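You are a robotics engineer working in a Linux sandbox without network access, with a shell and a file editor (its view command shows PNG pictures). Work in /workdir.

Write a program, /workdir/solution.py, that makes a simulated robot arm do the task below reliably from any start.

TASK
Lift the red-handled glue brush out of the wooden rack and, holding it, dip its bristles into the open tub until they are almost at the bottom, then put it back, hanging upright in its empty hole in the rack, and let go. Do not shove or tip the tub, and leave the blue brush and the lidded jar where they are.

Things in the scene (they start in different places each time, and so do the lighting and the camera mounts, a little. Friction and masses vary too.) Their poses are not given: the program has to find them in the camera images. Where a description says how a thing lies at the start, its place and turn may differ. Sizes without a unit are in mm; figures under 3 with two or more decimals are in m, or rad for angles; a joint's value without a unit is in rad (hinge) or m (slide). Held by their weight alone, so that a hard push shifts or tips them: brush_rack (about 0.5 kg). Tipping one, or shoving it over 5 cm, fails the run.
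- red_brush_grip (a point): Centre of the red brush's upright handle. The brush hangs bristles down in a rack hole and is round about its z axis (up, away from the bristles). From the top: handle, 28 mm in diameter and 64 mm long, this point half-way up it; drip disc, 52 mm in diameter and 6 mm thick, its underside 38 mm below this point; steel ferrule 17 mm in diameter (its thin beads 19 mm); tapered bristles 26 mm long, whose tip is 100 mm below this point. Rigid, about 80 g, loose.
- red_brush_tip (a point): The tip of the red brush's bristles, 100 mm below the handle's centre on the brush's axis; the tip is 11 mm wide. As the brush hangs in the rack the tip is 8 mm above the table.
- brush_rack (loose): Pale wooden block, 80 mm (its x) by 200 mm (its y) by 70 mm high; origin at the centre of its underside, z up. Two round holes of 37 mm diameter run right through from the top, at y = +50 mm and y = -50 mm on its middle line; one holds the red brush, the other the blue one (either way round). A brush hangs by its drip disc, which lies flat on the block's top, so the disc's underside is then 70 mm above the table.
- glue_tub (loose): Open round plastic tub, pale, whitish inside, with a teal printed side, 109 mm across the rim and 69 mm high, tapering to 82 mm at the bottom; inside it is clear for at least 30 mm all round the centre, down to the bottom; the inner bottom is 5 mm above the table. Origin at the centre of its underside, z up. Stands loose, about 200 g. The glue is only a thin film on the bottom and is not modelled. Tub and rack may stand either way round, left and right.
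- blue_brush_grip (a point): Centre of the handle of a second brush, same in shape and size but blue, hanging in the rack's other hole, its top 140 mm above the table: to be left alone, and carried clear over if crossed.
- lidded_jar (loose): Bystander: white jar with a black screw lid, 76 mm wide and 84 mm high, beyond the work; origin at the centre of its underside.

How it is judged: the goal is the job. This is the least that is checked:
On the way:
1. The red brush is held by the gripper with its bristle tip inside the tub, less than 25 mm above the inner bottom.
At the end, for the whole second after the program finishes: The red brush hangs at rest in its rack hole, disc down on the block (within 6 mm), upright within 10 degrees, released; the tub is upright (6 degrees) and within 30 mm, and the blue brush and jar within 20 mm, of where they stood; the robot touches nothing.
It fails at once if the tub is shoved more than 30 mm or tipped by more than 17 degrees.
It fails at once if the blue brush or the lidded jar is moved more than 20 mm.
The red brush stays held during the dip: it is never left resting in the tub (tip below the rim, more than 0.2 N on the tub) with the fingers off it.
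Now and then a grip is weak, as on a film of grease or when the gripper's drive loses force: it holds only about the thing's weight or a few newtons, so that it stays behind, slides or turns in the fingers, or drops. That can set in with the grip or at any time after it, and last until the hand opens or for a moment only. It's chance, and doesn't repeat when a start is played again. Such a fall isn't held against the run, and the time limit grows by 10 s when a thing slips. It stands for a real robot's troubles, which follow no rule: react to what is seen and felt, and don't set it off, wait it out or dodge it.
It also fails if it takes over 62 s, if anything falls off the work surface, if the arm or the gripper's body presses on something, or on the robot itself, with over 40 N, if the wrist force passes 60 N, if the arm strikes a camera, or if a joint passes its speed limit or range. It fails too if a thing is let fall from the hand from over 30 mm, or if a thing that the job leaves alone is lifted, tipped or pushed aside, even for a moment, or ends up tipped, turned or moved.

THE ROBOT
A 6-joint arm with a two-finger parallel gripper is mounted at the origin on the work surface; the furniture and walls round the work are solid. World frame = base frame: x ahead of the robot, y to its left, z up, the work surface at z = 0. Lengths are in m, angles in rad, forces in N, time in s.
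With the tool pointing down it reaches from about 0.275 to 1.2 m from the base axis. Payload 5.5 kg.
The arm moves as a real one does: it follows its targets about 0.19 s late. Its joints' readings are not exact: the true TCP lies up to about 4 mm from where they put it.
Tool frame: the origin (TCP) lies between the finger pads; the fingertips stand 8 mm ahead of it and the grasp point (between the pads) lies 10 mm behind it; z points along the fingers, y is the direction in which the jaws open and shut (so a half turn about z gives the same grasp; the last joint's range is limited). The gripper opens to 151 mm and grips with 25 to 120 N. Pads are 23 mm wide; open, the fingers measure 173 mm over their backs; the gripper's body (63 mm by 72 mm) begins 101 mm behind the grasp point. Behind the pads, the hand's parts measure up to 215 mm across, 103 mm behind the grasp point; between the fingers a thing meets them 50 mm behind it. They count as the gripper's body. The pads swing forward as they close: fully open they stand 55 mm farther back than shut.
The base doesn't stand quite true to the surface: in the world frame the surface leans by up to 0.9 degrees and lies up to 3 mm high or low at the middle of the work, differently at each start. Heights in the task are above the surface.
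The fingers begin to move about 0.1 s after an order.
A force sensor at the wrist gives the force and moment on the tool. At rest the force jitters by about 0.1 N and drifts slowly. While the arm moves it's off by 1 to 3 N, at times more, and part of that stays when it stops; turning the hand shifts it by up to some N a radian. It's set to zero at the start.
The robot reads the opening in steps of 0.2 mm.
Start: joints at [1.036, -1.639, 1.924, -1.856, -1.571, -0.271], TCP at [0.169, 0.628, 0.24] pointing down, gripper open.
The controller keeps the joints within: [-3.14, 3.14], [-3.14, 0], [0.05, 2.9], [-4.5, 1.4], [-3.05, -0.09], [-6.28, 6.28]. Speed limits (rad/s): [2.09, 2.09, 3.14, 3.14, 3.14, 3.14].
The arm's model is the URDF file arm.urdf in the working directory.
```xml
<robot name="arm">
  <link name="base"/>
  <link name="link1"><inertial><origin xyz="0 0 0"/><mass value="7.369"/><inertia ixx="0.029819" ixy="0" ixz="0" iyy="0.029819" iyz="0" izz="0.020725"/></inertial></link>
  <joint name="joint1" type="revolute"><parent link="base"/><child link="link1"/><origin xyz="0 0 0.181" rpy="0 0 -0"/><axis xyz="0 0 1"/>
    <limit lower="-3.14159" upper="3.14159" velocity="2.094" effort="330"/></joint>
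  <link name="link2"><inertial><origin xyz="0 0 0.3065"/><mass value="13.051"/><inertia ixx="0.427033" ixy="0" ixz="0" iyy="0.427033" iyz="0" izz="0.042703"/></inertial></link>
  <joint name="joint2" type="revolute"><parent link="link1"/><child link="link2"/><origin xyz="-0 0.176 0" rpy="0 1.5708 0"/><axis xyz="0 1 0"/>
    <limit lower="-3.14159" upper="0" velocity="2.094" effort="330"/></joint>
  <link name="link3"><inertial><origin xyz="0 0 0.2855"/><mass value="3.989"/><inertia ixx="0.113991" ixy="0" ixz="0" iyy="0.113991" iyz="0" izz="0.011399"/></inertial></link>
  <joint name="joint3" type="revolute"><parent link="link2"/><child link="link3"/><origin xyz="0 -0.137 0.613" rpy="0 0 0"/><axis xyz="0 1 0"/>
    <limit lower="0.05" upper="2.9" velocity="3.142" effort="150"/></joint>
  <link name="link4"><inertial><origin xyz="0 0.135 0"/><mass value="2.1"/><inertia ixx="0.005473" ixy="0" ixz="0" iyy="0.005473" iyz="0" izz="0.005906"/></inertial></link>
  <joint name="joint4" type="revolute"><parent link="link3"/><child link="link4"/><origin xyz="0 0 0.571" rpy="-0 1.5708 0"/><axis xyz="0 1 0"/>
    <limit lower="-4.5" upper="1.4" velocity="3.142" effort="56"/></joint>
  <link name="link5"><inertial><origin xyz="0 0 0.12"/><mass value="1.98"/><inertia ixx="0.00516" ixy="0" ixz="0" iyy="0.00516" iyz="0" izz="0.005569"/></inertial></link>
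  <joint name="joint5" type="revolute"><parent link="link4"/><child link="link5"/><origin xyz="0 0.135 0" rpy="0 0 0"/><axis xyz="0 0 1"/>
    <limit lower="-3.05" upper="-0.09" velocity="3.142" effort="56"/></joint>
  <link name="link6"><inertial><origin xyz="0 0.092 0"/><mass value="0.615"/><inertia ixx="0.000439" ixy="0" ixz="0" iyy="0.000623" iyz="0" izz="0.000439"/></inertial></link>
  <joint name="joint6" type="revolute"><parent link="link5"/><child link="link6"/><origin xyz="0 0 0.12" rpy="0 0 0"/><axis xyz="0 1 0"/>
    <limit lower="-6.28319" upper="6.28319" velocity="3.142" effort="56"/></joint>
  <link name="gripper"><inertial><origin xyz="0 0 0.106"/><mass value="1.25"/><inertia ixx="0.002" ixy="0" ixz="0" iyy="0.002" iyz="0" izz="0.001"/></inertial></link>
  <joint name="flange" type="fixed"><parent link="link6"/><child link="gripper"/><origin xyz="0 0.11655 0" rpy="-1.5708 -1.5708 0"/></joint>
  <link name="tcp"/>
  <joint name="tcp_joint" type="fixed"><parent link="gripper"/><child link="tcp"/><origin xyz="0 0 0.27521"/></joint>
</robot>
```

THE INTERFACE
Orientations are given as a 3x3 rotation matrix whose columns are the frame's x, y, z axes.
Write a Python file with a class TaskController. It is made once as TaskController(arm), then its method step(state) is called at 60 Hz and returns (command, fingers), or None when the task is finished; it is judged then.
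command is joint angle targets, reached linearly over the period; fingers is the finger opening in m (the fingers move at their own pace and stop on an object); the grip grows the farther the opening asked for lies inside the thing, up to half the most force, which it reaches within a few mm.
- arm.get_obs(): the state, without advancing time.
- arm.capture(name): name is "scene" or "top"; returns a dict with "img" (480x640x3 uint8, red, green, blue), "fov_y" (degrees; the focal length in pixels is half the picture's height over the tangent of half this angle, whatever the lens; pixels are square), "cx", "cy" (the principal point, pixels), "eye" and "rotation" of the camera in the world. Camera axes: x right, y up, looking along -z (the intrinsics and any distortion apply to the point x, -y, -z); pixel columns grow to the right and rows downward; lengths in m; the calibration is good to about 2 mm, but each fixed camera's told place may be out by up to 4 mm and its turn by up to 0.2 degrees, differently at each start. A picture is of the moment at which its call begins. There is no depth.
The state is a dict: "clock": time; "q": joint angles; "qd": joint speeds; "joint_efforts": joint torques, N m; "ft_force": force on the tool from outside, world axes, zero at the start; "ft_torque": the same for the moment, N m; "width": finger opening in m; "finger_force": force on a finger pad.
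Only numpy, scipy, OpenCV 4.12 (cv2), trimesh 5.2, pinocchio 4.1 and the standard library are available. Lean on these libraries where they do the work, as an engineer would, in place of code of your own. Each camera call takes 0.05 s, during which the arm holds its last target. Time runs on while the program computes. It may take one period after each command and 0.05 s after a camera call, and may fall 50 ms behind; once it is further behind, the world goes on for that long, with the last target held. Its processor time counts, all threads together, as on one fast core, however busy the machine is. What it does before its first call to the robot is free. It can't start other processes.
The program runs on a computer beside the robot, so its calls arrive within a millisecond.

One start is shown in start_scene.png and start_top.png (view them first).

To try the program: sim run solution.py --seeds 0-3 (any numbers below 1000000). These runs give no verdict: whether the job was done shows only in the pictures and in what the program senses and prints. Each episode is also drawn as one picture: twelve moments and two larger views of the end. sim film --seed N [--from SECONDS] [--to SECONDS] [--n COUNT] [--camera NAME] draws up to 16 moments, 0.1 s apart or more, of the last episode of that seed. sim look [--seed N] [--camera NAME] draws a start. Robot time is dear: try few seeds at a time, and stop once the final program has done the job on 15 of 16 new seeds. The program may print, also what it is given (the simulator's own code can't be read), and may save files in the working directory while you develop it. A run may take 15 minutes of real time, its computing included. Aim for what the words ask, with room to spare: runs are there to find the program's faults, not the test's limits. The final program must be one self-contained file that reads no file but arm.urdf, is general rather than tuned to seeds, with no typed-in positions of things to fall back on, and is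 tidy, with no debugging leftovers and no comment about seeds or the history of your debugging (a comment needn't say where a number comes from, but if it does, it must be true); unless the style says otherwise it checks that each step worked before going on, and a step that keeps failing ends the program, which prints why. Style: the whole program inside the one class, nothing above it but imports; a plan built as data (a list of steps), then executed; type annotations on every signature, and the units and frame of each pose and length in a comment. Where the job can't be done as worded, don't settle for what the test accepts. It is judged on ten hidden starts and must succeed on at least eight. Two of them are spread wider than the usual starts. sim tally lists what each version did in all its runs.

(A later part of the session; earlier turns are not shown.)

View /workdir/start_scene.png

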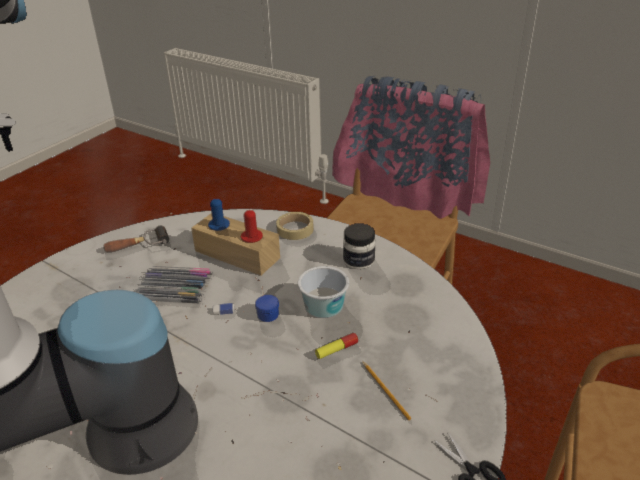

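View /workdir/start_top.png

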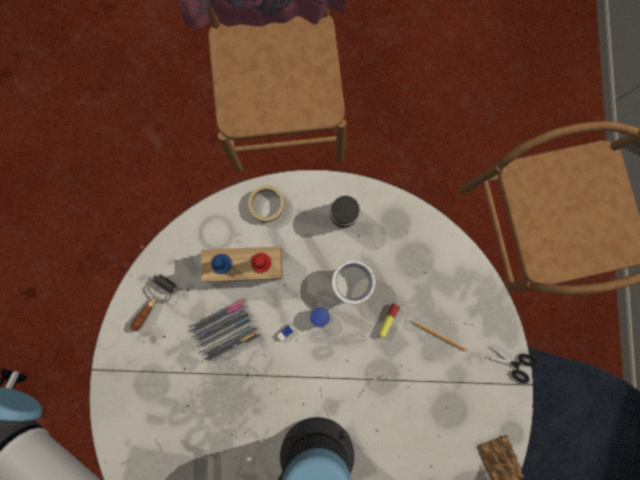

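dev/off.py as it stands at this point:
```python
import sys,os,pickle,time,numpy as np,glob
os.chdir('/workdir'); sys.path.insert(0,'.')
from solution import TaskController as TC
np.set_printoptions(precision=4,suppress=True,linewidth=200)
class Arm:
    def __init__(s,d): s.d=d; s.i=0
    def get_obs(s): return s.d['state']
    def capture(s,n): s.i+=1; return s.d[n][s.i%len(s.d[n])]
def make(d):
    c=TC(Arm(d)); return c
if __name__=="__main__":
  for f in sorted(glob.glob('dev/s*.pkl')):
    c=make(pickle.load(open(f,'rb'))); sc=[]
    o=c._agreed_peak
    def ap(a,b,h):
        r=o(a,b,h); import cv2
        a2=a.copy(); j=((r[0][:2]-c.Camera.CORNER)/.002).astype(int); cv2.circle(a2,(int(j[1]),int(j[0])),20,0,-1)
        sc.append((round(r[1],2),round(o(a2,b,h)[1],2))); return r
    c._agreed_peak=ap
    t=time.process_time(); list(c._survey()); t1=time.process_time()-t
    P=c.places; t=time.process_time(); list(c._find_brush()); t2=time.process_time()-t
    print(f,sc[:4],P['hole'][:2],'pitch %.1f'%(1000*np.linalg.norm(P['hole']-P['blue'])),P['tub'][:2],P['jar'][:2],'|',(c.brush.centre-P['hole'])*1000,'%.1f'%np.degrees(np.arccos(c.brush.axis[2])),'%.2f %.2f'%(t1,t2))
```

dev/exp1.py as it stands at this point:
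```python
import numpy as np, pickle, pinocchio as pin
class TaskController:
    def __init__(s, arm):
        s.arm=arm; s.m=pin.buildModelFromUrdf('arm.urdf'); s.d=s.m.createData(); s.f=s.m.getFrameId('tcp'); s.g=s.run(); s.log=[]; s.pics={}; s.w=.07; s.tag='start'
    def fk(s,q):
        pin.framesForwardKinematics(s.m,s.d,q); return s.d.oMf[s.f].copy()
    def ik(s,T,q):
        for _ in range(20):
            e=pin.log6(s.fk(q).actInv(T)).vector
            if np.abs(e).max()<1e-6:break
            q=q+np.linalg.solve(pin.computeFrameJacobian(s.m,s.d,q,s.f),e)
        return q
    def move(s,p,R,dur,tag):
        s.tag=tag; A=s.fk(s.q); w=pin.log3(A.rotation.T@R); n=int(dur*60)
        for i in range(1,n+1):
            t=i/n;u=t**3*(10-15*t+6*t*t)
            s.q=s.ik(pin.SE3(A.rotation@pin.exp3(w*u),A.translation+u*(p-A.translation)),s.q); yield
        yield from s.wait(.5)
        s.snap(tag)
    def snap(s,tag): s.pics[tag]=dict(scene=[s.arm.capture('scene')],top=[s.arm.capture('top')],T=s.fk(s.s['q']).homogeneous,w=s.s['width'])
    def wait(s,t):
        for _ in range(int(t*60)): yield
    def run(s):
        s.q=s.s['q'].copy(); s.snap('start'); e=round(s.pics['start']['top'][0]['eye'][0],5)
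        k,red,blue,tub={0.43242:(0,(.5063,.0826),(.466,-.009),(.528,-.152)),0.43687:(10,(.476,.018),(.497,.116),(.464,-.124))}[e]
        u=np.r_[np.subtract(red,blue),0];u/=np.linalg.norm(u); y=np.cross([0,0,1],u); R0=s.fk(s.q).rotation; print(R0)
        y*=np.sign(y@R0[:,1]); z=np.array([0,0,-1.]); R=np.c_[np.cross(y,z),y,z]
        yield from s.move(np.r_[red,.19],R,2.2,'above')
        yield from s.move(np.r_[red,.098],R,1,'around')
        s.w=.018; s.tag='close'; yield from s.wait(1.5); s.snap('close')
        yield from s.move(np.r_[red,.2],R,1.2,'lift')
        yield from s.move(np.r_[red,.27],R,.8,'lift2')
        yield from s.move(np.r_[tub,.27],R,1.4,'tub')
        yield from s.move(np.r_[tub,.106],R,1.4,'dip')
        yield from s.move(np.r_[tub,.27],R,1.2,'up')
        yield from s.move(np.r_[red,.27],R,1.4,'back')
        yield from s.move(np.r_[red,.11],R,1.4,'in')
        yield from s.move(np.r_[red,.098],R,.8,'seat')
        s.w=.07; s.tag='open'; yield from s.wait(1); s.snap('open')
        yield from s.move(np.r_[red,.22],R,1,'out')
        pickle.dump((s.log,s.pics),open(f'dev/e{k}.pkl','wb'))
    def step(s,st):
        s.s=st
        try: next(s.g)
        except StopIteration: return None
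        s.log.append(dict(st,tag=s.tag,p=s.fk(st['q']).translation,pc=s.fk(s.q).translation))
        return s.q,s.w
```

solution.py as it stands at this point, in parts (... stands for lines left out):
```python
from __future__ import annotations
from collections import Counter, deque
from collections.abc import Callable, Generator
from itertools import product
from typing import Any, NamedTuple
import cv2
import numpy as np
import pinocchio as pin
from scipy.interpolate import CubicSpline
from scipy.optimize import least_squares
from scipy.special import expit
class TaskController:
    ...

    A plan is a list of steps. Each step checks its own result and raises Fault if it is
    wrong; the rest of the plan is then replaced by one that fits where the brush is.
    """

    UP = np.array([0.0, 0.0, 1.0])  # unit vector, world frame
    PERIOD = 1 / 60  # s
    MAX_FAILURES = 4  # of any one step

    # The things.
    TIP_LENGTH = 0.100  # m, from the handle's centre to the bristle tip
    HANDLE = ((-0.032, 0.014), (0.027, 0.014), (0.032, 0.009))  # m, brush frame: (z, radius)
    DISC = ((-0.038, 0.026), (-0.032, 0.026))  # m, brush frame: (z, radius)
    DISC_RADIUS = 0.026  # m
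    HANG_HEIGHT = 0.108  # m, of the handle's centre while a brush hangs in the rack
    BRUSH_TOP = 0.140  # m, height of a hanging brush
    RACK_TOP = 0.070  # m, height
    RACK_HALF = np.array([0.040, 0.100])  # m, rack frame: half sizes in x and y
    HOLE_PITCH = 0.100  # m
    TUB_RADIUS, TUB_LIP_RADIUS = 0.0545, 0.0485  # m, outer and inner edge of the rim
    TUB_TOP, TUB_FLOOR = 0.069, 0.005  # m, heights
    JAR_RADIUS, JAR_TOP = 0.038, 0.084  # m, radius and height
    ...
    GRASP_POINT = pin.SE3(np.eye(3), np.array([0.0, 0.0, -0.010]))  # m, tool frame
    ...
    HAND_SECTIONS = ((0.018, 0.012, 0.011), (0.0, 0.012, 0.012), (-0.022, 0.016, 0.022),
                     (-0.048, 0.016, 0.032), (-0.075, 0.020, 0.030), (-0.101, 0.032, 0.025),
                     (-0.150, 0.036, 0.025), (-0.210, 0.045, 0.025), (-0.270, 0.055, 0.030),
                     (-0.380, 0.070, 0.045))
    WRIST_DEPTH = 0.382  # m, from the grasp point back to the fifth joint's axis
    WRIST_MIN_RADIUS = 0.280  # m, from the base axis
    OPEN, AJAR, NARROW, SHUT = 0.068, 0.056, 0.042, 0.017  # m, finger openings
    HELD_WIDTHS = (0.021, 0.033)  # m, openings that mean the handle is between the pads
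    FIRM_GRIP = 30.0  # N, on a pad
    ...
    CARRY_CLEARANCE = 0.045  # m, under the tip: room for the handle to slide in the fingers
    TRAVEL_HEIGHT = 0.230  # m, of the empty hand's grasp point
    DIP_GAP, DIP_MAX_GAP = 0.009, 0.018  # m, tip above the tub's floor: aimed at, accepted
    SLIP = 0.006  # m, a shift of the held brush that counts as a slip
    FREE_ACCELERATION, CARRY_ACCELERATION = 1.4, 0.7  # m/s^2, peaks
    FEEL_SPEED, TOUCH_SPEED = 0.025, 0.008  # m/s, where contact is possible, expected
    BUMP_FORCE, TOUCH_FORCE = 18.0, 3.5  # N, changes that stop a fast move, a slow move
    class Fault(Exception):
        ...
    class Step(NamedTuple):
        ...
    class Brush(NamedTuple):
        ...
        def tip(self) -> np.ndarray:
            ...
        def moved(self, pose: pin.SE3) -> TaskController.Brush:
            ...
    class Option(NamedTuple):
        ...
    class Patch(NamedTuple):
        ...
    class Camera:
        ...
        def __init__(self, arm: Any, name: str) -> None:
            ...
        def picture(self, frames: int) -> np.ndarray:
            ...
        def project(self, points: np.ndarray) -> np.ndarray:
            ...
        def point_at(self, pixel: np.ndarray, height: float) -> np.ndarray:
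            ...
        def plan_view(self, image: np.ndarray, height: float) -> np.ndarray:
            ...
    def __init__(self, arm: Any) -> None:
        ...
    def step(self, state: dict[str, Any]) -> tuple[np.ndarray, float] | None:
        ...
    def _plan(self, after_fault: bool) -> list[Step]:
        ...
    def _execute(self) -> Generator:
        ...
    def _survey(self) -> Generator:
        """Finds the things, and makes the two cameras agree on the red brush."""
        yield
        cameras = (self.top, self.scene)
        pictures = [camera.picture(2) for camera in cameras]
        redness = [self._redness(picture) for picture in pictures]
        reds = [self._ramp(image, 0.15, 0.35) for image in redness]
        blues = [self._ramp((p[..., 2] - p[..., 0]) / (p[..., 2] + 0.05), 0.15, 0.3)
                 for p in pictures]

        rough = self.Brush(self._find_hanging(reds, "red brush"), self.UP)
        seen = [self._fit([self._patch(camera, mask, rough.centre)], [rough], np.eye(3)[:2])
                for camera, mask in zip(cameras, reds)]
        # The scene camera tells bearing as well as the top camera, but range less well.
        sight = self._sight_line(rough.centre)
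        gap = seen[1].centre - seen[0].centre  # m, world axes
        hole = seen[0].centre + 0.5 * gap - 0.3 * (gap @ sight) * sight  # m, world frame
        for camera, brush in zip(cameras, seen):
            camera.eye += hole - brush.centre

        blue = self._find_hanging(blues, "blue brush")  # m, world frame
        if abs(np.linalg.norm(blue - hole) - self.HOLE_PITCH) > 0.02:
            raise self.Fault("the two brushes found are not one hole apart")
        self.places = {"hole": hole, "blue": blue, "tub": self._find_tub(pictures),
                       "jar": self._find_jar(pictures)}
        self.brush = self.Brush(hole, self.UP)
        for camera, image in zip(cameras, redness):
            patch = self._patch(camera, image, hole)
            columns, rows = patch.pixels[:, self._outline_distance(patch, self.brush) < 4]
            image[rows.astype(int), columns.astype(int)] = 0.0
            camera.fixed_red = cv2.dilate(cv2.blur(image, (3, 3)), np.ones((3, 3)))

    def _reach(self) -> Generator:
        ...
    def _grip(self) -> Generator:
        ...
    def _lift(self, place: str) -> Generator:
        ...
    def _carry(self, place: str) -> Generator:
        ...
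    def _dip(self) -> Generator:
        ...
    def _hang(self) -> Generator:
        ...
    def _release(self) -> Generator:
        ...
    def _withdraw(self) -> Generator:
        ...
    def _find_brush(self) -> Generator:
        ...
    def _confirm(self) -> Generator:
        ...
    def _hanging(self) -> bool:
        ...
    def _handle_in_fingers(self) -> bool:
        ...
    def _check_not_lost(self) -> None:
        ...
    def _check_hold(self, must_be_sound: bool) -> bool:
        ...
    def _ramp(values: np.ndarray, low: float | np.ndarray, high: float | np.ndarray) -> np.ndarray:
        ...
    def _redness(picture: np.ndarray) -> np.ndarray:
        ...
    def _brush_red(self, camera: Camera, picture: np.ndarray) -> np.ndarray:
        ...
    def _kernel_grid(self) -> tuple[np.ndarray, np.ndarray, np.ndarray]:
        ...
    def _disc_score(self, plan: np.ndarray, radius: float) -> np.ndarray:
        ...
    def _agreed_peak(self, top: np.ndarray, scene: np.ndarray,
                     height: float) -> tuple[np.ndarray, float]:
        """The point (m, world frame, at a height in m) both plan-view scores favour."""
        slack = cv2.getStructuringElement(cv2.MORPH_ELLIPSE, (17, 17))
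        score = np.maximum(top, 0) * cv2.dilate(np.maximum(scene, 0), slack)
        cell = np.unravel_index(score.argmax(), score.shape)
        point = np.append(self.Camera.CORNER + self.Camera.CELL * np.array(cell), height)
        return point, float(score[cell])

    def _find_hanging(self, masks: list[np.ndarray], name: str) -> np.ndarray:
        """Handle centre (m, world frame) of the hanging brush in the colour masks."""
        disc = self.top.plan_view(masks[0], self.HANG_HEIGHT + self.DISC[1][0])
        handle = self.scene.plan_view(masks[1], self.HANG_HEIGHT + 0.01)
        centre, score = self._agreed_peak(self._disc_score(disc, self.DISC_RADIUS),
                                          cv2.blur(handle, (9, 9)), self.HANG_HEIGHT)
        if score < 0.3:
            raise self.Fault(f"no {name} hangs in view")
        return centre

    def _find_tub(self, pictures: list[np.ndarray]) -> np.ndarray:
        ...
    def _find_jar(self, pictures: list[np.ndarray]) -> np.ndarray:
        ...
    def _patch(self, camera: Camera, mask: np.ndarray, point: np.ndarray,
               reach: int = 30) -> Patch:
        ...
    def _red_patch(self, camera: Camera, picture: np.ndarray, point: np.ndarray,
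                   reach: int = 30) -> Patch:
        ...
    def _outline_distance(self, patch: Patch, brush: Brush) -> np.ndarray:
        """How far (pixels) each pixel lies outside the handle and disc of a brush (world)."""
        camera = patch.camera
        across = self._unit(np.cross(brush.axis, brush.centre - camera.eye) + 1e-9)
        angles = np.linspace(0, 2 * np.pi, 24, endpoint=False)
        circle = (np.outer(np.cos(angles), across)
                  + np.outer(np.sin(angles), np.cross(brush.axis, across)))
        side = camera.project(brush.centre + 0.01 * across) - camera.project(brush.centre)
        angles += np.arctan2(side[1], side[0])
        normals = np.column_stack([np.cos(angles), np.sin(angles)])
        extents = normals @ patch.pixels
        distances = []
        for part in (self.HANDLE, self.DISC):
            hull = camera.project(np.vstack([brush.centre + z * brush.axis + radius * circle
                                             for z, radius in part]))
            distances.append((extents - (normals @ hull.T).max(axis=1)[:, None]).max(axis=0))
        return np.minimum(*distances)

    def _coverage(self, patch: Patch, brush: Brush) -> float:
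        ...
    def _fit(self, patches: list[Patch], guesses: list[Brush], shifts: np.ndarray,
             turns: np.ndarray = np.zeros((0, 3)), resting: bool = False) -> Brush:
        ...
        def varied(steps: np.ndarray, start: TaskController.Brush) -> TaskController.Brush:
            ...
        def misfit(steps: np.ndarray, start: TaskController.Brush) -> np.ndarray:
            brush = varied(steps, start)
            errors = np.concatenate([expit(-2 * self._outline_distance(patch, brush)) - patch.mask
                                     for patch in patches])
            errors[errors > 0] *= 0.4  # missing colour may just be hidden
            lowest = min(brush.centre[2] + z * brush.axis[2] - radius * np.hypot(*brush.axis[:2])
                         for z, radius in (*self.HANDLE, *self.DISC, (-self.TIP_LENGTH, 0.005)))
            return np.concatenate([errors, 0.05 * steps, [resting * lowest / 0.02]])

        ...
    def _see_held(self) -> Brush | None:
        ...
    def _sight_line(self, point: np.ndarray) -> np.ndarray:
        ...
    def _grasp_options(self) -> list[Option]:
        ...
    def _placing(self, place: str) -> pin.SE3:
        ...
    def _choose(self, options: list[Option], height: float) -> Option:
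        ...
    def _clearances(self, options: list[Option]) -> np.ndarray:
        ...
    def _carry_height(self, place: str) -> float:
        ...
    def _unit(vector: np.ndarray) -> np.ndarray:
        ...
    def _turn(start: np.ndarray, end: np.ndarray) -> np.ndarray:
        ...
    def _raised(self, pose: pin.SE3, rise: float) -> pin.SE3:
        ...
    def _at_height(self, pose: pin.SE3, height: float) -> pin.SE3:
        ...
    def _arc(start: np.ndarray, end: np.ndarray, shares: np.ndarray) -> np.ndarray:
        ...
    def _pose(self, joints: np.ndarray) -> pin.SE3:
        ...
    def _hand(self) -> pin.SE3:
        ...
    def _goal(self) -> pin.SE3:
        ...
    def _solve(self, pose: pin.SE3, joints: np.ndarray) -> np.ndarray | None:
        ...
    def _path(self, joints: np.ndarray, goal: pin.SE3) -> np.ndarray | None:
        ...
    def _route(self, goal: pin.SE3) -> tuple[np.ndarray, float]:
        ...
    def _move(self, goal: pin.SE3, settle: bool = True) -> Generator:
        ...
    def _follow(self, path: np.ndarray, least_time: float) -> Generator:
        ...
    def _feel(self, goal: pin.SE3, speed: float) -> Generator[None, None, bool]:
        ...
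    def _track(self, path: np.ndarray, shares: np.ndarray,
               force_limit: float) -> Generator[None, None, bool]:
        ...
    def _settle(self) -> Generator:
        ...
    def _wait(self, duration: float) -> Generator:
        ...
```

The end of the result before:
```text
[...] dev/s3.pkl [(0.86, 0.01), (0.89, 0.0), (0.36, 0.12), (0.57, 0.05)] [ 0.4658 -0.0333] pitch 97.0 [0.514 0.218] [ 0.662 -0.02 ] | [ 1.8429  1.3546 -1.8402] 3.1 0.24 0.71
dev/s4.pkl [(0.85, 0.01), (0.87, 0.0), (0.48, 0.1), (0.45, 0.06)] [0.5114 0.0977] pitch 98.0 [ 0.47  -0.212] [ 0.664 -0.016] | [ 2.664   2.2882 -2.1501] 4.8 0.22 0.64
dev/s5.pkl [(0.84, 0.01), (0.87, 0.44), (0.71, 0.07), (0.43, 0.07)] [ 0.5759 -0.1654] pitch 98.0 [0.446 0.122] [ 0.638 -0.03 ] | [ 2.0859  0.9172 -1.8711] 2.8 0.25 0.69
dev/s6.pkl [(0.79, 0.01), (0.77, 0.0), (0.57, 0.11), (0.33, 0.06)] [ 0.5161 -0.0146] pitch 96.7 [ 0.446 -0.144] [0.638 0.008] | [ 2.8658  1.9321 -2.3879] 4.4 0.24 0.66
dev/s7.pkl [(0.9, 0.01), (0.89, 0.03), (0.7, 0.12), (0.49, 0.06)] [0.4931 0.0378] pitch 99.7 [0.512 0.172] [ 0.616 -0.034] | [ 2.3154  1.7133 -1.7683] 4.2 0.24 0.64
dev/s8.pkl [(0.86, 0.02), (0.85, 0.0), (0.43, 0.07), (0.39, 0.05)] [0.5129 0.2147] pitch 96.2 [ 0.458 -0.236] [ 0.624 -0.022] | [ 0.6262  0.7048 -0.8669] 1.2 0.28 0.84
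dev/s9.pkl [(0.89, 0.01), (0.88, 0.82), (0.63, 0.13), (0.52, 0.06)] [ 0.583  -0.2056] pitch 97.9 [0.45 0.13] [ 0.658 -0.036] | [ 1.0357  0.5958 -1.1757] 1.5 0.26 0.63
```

```bash
cd /workdir; cat > dev/shape.py <<'E'
from off import *
import cv2
from scipy.special import expit
T=[]
for k in (0,1,4,6,8,10):
    c=make(pickle.load(open(f'dev/s{k}.pkl','rb'))); list(c._survey()); row=[]
    for cam in (c.top,c.scene):
        pic=cam.picture(2); p=c._red_patch(cam,pic,c.brush.centre,24); m=expit(-2*c._outline_distance(p,c.brush))
        im=pic[p.pixels[1].astype(int),p.pixels[0].astype(int)][:,::-1]*.7
        for a in (im,np.c_[m,m,p.mask]): row.append(cv2.resize(a.reshape(49,49,3),None,fx=5,fy=5,interpolation=cv2.INTER_NEAREST))
    T.append(np.hstack(row))
cv2.imwrite('dev/m.png',np.clip(np.vstack(T)*255,0,255).astype(np.uint8))
E
python3 dev/shape.py
```

View /workdir/dev/m.png

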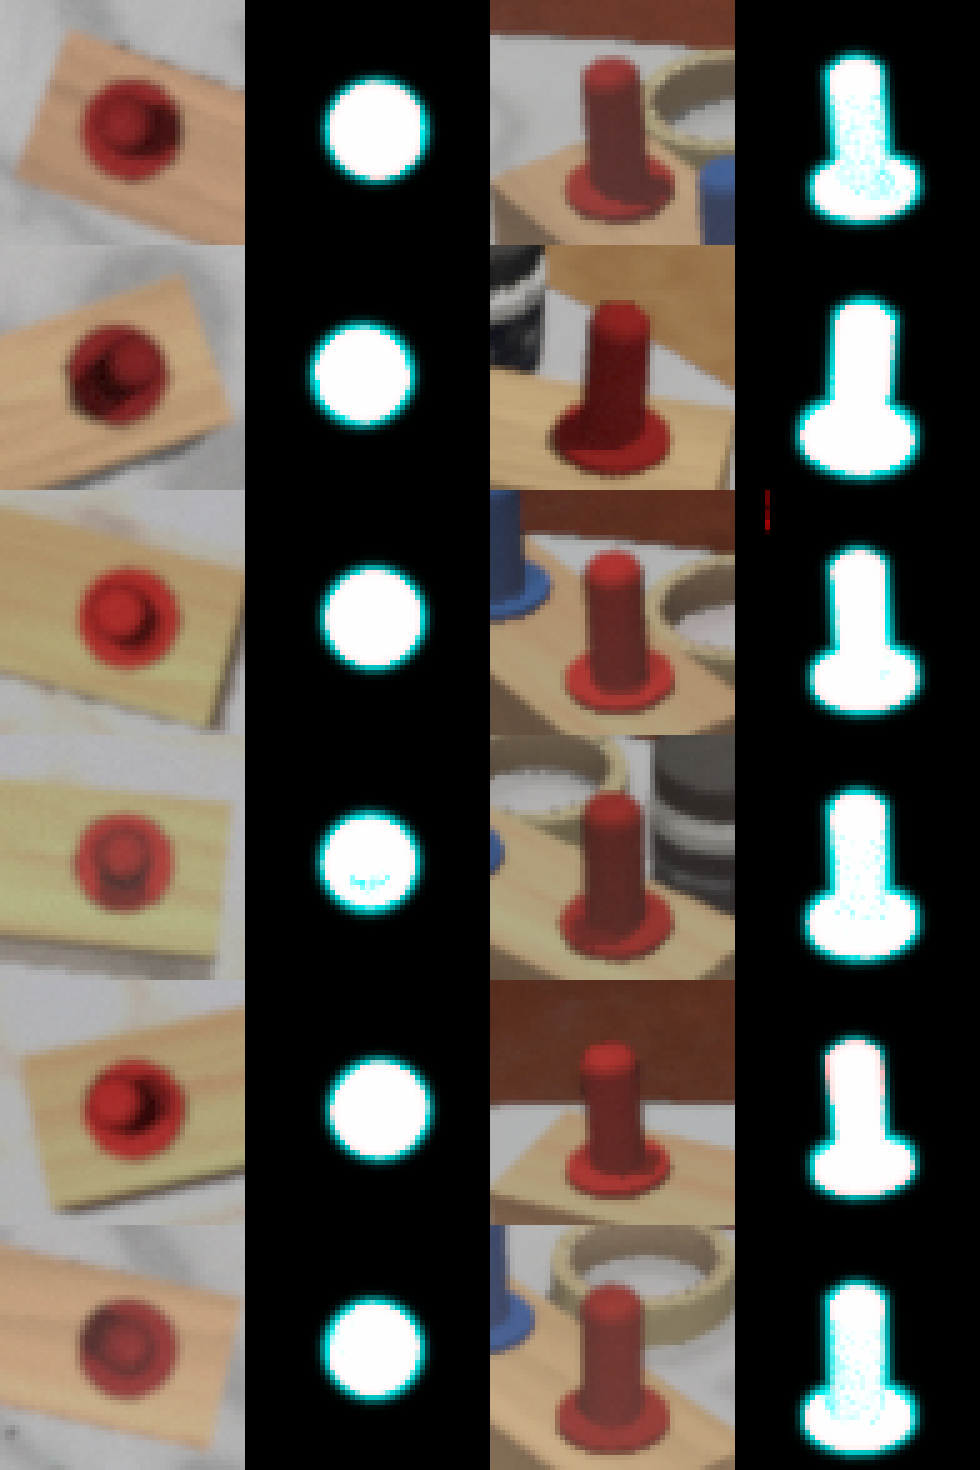

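```bash
cd /workdir; python3 - <<'E'
s=open('solution.py').read()
s=s.replace("        return np.minimum(*distances)\n","        return np.minimum(*distances) + self.EDGE_LOSS\n")
s=s.replace("    MAX_FAILURES = 4  # of any one step\n","    MAX_FAILURES = 4  # of any one step\n    EDGE_LOSS = 0.6  # pixels, by which blur shrinks a coloured shape on a pale ground\n")
s=s.replace("expit(-2 * self","expit(-3 * self")
s=s.replace('''        blue = self._find_hanging(blues, "blue brush")  # m, world frame
        if abs(np.linalg.norm(blue - hole) - self.HOLE_PITCH) > 0.02:
            raise self.Fault("the two brushes found are not one hole apart")
''','''        blue = self._find_hanging(blues, "blue brush", neighbour=hole)  # m, world frame
''')
s=s.replace('''    def _find_hanging(self, masks: list[np.ndarray], name: str) -> np.ndarray:
        """Handle centre (m, world frame) of the hanging brush in the colour masks."""
''','''    def _find_hanging(self, masks: list[np.ndarray], name: str,
                      neighbour: np.ndarray | None = None) -> np.ndarray:
        """Handle centre (m, world frame) of the hanging brush in the colour masks.

        With a neighbour (m, world frame), only places one hole away from it count.
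        """
''')
s=s.replace('''        centre, score = self._agreed_peak(self._disc_score(disc, self.DISC_RADIUS),
                                          cv2.blur(handle, (9, 9)), self.HANG_HEIGHT)
''','''        discs = self._disc_score(disc, self.DISC_RADIUS)
        if neighbour is not None:
            cells = self.Camera.CORNER + self.Camera.CELL * np.dstack(np.indices(discs.shape))
            discs *= np.abs(np.linalg.norm(cells - neighbour[:2], axis=2) - self.HOLE_PITCH) < 0.02
        centre, score = self._agreed_peak(discs, cv2.blur(handle, (9, 9)), self.HANG_HEIGHT)
''')
open('solution.py','w').write(s)
E
cat > dev/inh.py <<'E'
from off import *
import pinocchio as pin
for loss in (.3,.6,.9):
  TC.EDGE_LOSS=loss; print('loss',loss)
  r=[]
  for k in range(12):
    c=make(pickle.load(open(f'dev/s{k}.pkl','rb'))); list(c._survey()); list(c._find_brush()); r.append([*(c.brush.centre-c.places['hole'])*1000,np.degrees(np.arccos(c.brush.axis[2]))])
  print(np.round(np.array(r).T,1))
  for k in (0,10):
    log,pics=pickle.load(open(f'dev/e{k}.pkl','rb')); d=pickle.load(open(f'dev/s{k}.pkl','rb'))
    c=make(d); list(c._survey())
    def at(tag):
        c.top.arm.d=pics[tag]; l=[l for l in log if l['tag']==tag][-1]; c.state=l; c.target=l['q']
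    at('close'); list(c._grip()); print(k,'err',c.hand_error*1000,c.held)
    for tag in ('close','lift','lift2','tub','dip','up','back','in','seat'):
        at(tag); t=time.time(); s=c._see_held(); print('  ',tag,np.round((s.centre-c.held.centre)*1000,1),np.round((s.tip-c.held.tip)*1000,1),'%.2f'%(time.time()-t))
E
OMP_NUM_THREADS=1 python3 dev/inh.py
```

```text
loss 0.3
[[ 1.8  2.7  1.4  1.6  2.1  2.   2.4  1.9  0.7  0.8  3.   1.7]
 [ 1.3  1.1  1.2  1.2  1.9  0.9  1.6  1.3  0.7  0.6  2.2  1.5]
 [-1.4 -1.9 -1.4 -1.6 -1.8 -1.7 -2.  -1.4 -0.8 -0.8 -2.3 -1.4]
 [ 3.2  4.   2.7  2.8  3.8  2.8  3.7  3.4  1.4  1.5  5.1  3.1]]
0 err [ 4.8656 -2.1406  0.0049] Brush(centre=array([ 0.0007, -0.    ,  0.0005]), axis=array([ 0.0002,  0.    , -1.    ]))
   close [-0.1 -0.   0.9] [-3.2 -0.   0.8] 0.06
   lift [0.3 0.  0.2] [3.2 0.  0.2] 0.05
   lift2 [0.1 0.  0.1] [ 3.2 -0.   0. ] 0.05
   tub [-4.9 -0.  -1.3] [-3.1 -0.  -1.4] 0.05
   dip [-3.1  0.   1.6] [ 0.7 -0.   1.5] 0.05
   up [-4.8 -0.  -1.2] [-2.5 -0.  -1.2] 0.06
   back [-0.1  0.  -0.1] [ 3.6 -0.  -0.2] 0.05
   in [-0.1  0.   0.4] [-5.2  0.   0.3] 0.06
   seat [0.1 0.  1. ] [-2.7 -0.   1. ] 0.05
10 err [ 4.2733 -0.9154  0.0048] Brush(centre=array([ 0.002 , -0.    ,  0.0005]), axis=array([-0.0002,  0.    , -1.    ]))
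   close [-0.6  0.   0.6] [ 1.3 -0.   0.5] 0.05
   lift [-0.8  0.   0.1] [-0.  -0.   0.1] 0.05
   lift2 [-0.4  0.   0.7] [5.9 0.  0.5] 0.05
   tub [-1.9 -0.   0.4] [ 4.  -0.   0.3] 0.06
   dip [-2.3 -0.   1.7] [-0.5 -0.   1.7] 0.05
   up [-1.9  0.   0.3] [ 3.5 -0.   0.2] 0.06
   back [-0.6 -0.   0.5] [ 6.2 -0.   0.3] 0.06
   in [-1.2  0.   1.2] [2.1 0.  1.2] 0.06
   seat [-0.7  0.   0.6] [ 2.  -0.   0.6] 0.05
loss 0.6
[[ 0.8  1.6  1.2  0.6  1.4  1.1  1.4  1.2  0.7  0.2  1.7  0.6]
 [ 0.5  0.7  1.1  0.5  1.1  0.2  0.9  0.7  0.8  0.1  1.1  0.7]
 [-0.7 -1.1 -1.1 -0.5 -1.1 -0.7 -1.1 -0.8 -0.7 -0.2 -1.3 -0.5]
 [ 1.4  2.5  2.5  1.2  2.5  1.6  2.3  2.1  1.8  0.4  3.   1.3]]
0 err [ 4.8756 -2.145   0.005 ] Brush(centre=array([0.0006, 0.    , 0.0005]), axis=array([ 0.0002,  0.    , -1.    ]))
   close [-0.2  0.   0.8] [-1.6 -0.   0.8] 0.05
   lift [0.1 0.  0.2] [2.9 0.  0.2] 0.05
   lift2 [-0.4  0.  -0. ] [ 4.1 -0.  -0.1] 0.06
   tub [-5.   0.  -1.4] [-2.2 -0.  -1.4] 0.05
   dip [-3.3  0.   1.5] [ 0.7 -0.   1.4] 0.05
   up [-4.8  0.  -1.2] [-1.6 -0.  -1.3] 0.05
   back [-0.5  0.  -0.1] [ 4.8 -0.  -0.3] 0.05
   in [-0.4 -0.   0.3] [-3.9 -0.   0.2] 0.05
   seat [0. 0. 1.] [-1.8 -0.   1. ] 0.05
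10 err [ 4.3502 -0.9319  0.0049] Brush(centre=array([ 0.0019, -0.    ,  0.0005]), axis=array([-0.0002,  0.    , -1.    ]))
   close [-0.8 -0.   0.4] [ 1.9 -0.   0.3] 0.06
   lift [-0.7 -0.   0. ] [ 0.9 -0.  -0. ] 0.06
   lift2 [-0.2  0.   0.8] [ 5.8 -0.   0.6] 0.05
   tub [-1.9  0.   0.6] [ 4.4 -0.   0.4] 0.05
   dip [-2.2 -0.   1.7] [ 0.  -0.   1.7] 0.05
   up [-2.   0.   0.5] [ 4.2 -0.   0.3] 0.04
   back [-0.5  0.   0.5] [ 6.1 -0.   0.3] 0.05
   in [-1.1  0.   1.1] [2.1 0.  1.1] 0.05
   seat [-0.9  0.   0.4] [ 2.9 -0.   0.3] 0.04
loss 0.9
[[ 0.5  0.8  1.  -0.1  0.9  0.3  0.9  0.6  0.7  0.1  1.   0.3]
 [ 0.2  0.3  0.9  0.1  0.7 -0.1  0.5  0.3  0.8 -0.   0.6  0.3]
 [-0.2 -0.5 -0.6  0.1 -0.6 -0.2 -0.6 -0.3 -0.5 -0.  -0.8 -0.1]
 [ 0.9  1.3  2.3  0.3  1.7  0.9  1.7  1.1  1.8  0.2  1.8  0.7]]
0 err [ 5.0085 -2.2035  0.0051] Brush(centre=array([0.0007, 0.    , 0.0005]), axis=array([ 0.0002,  0.    , -1.    ]))
   close [-0.3 -0.   0.7] [-0.6 -0.   0.7] 0.05
   lift [-0.5 -0.   0.2] [ 3.7 -0.   0.1] 0.05
   lift2 [-0.8  0.  -0.1] [ 4.8 -0.  -0.2] 0.05
   tub [-5.1  0.  -1.5] [-1.7  0.  -1.5] 0.05
   dip [-3.5  0.   1.5] [0.7 0.  1.4] 0.05
   up [-4.8  0.  -1.3] [-1.1  0.  -1.3] 0.05
   back [-1.  -0.  -0.2] [ 5.6 -0.  -0.4] 0.05
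   in [-0.4 -0.   0.4] [-2.9 -0.   0.4] 0.05
   seat [-0.3  0.   0.8] [-0.5 -0.   0.8] 0.06
10 err [ 4.3999 -0.9425  0.0049] Brush(centre=array([ 0.0019, -0.    ,  0.0005]), axis=array([-0.0002,  0.    , -1.    ]))
   close [-1.   0.   0.4] [ 2.  -0.   0.3] 0.04
   lift [-0.9 -0.   0.1] [ 1.6 -0.   0.1] 0.04
   lift2 [-0.4 -0.   0.8] [ 5.6 -0.   0.6] 0.05
   tub [-2.1  0.   0.8] [5.  0.  0.5] 0.05
   dip [-2.6  0.   1.9] [0.2 0.  1.8] 0.05
   up [-2.2  0.   0.8] [4.6 0.  0.5] 0.05
   back [-0.7 -0.   0.5] [ 5.6 -0.   0.3] 0.05
   in [-1.4  0.   1.1] [1.5 0.  1. ] 0.04
   seat [-1.1  0.   0.4] [2.6 0.  0.3] 0.04
```

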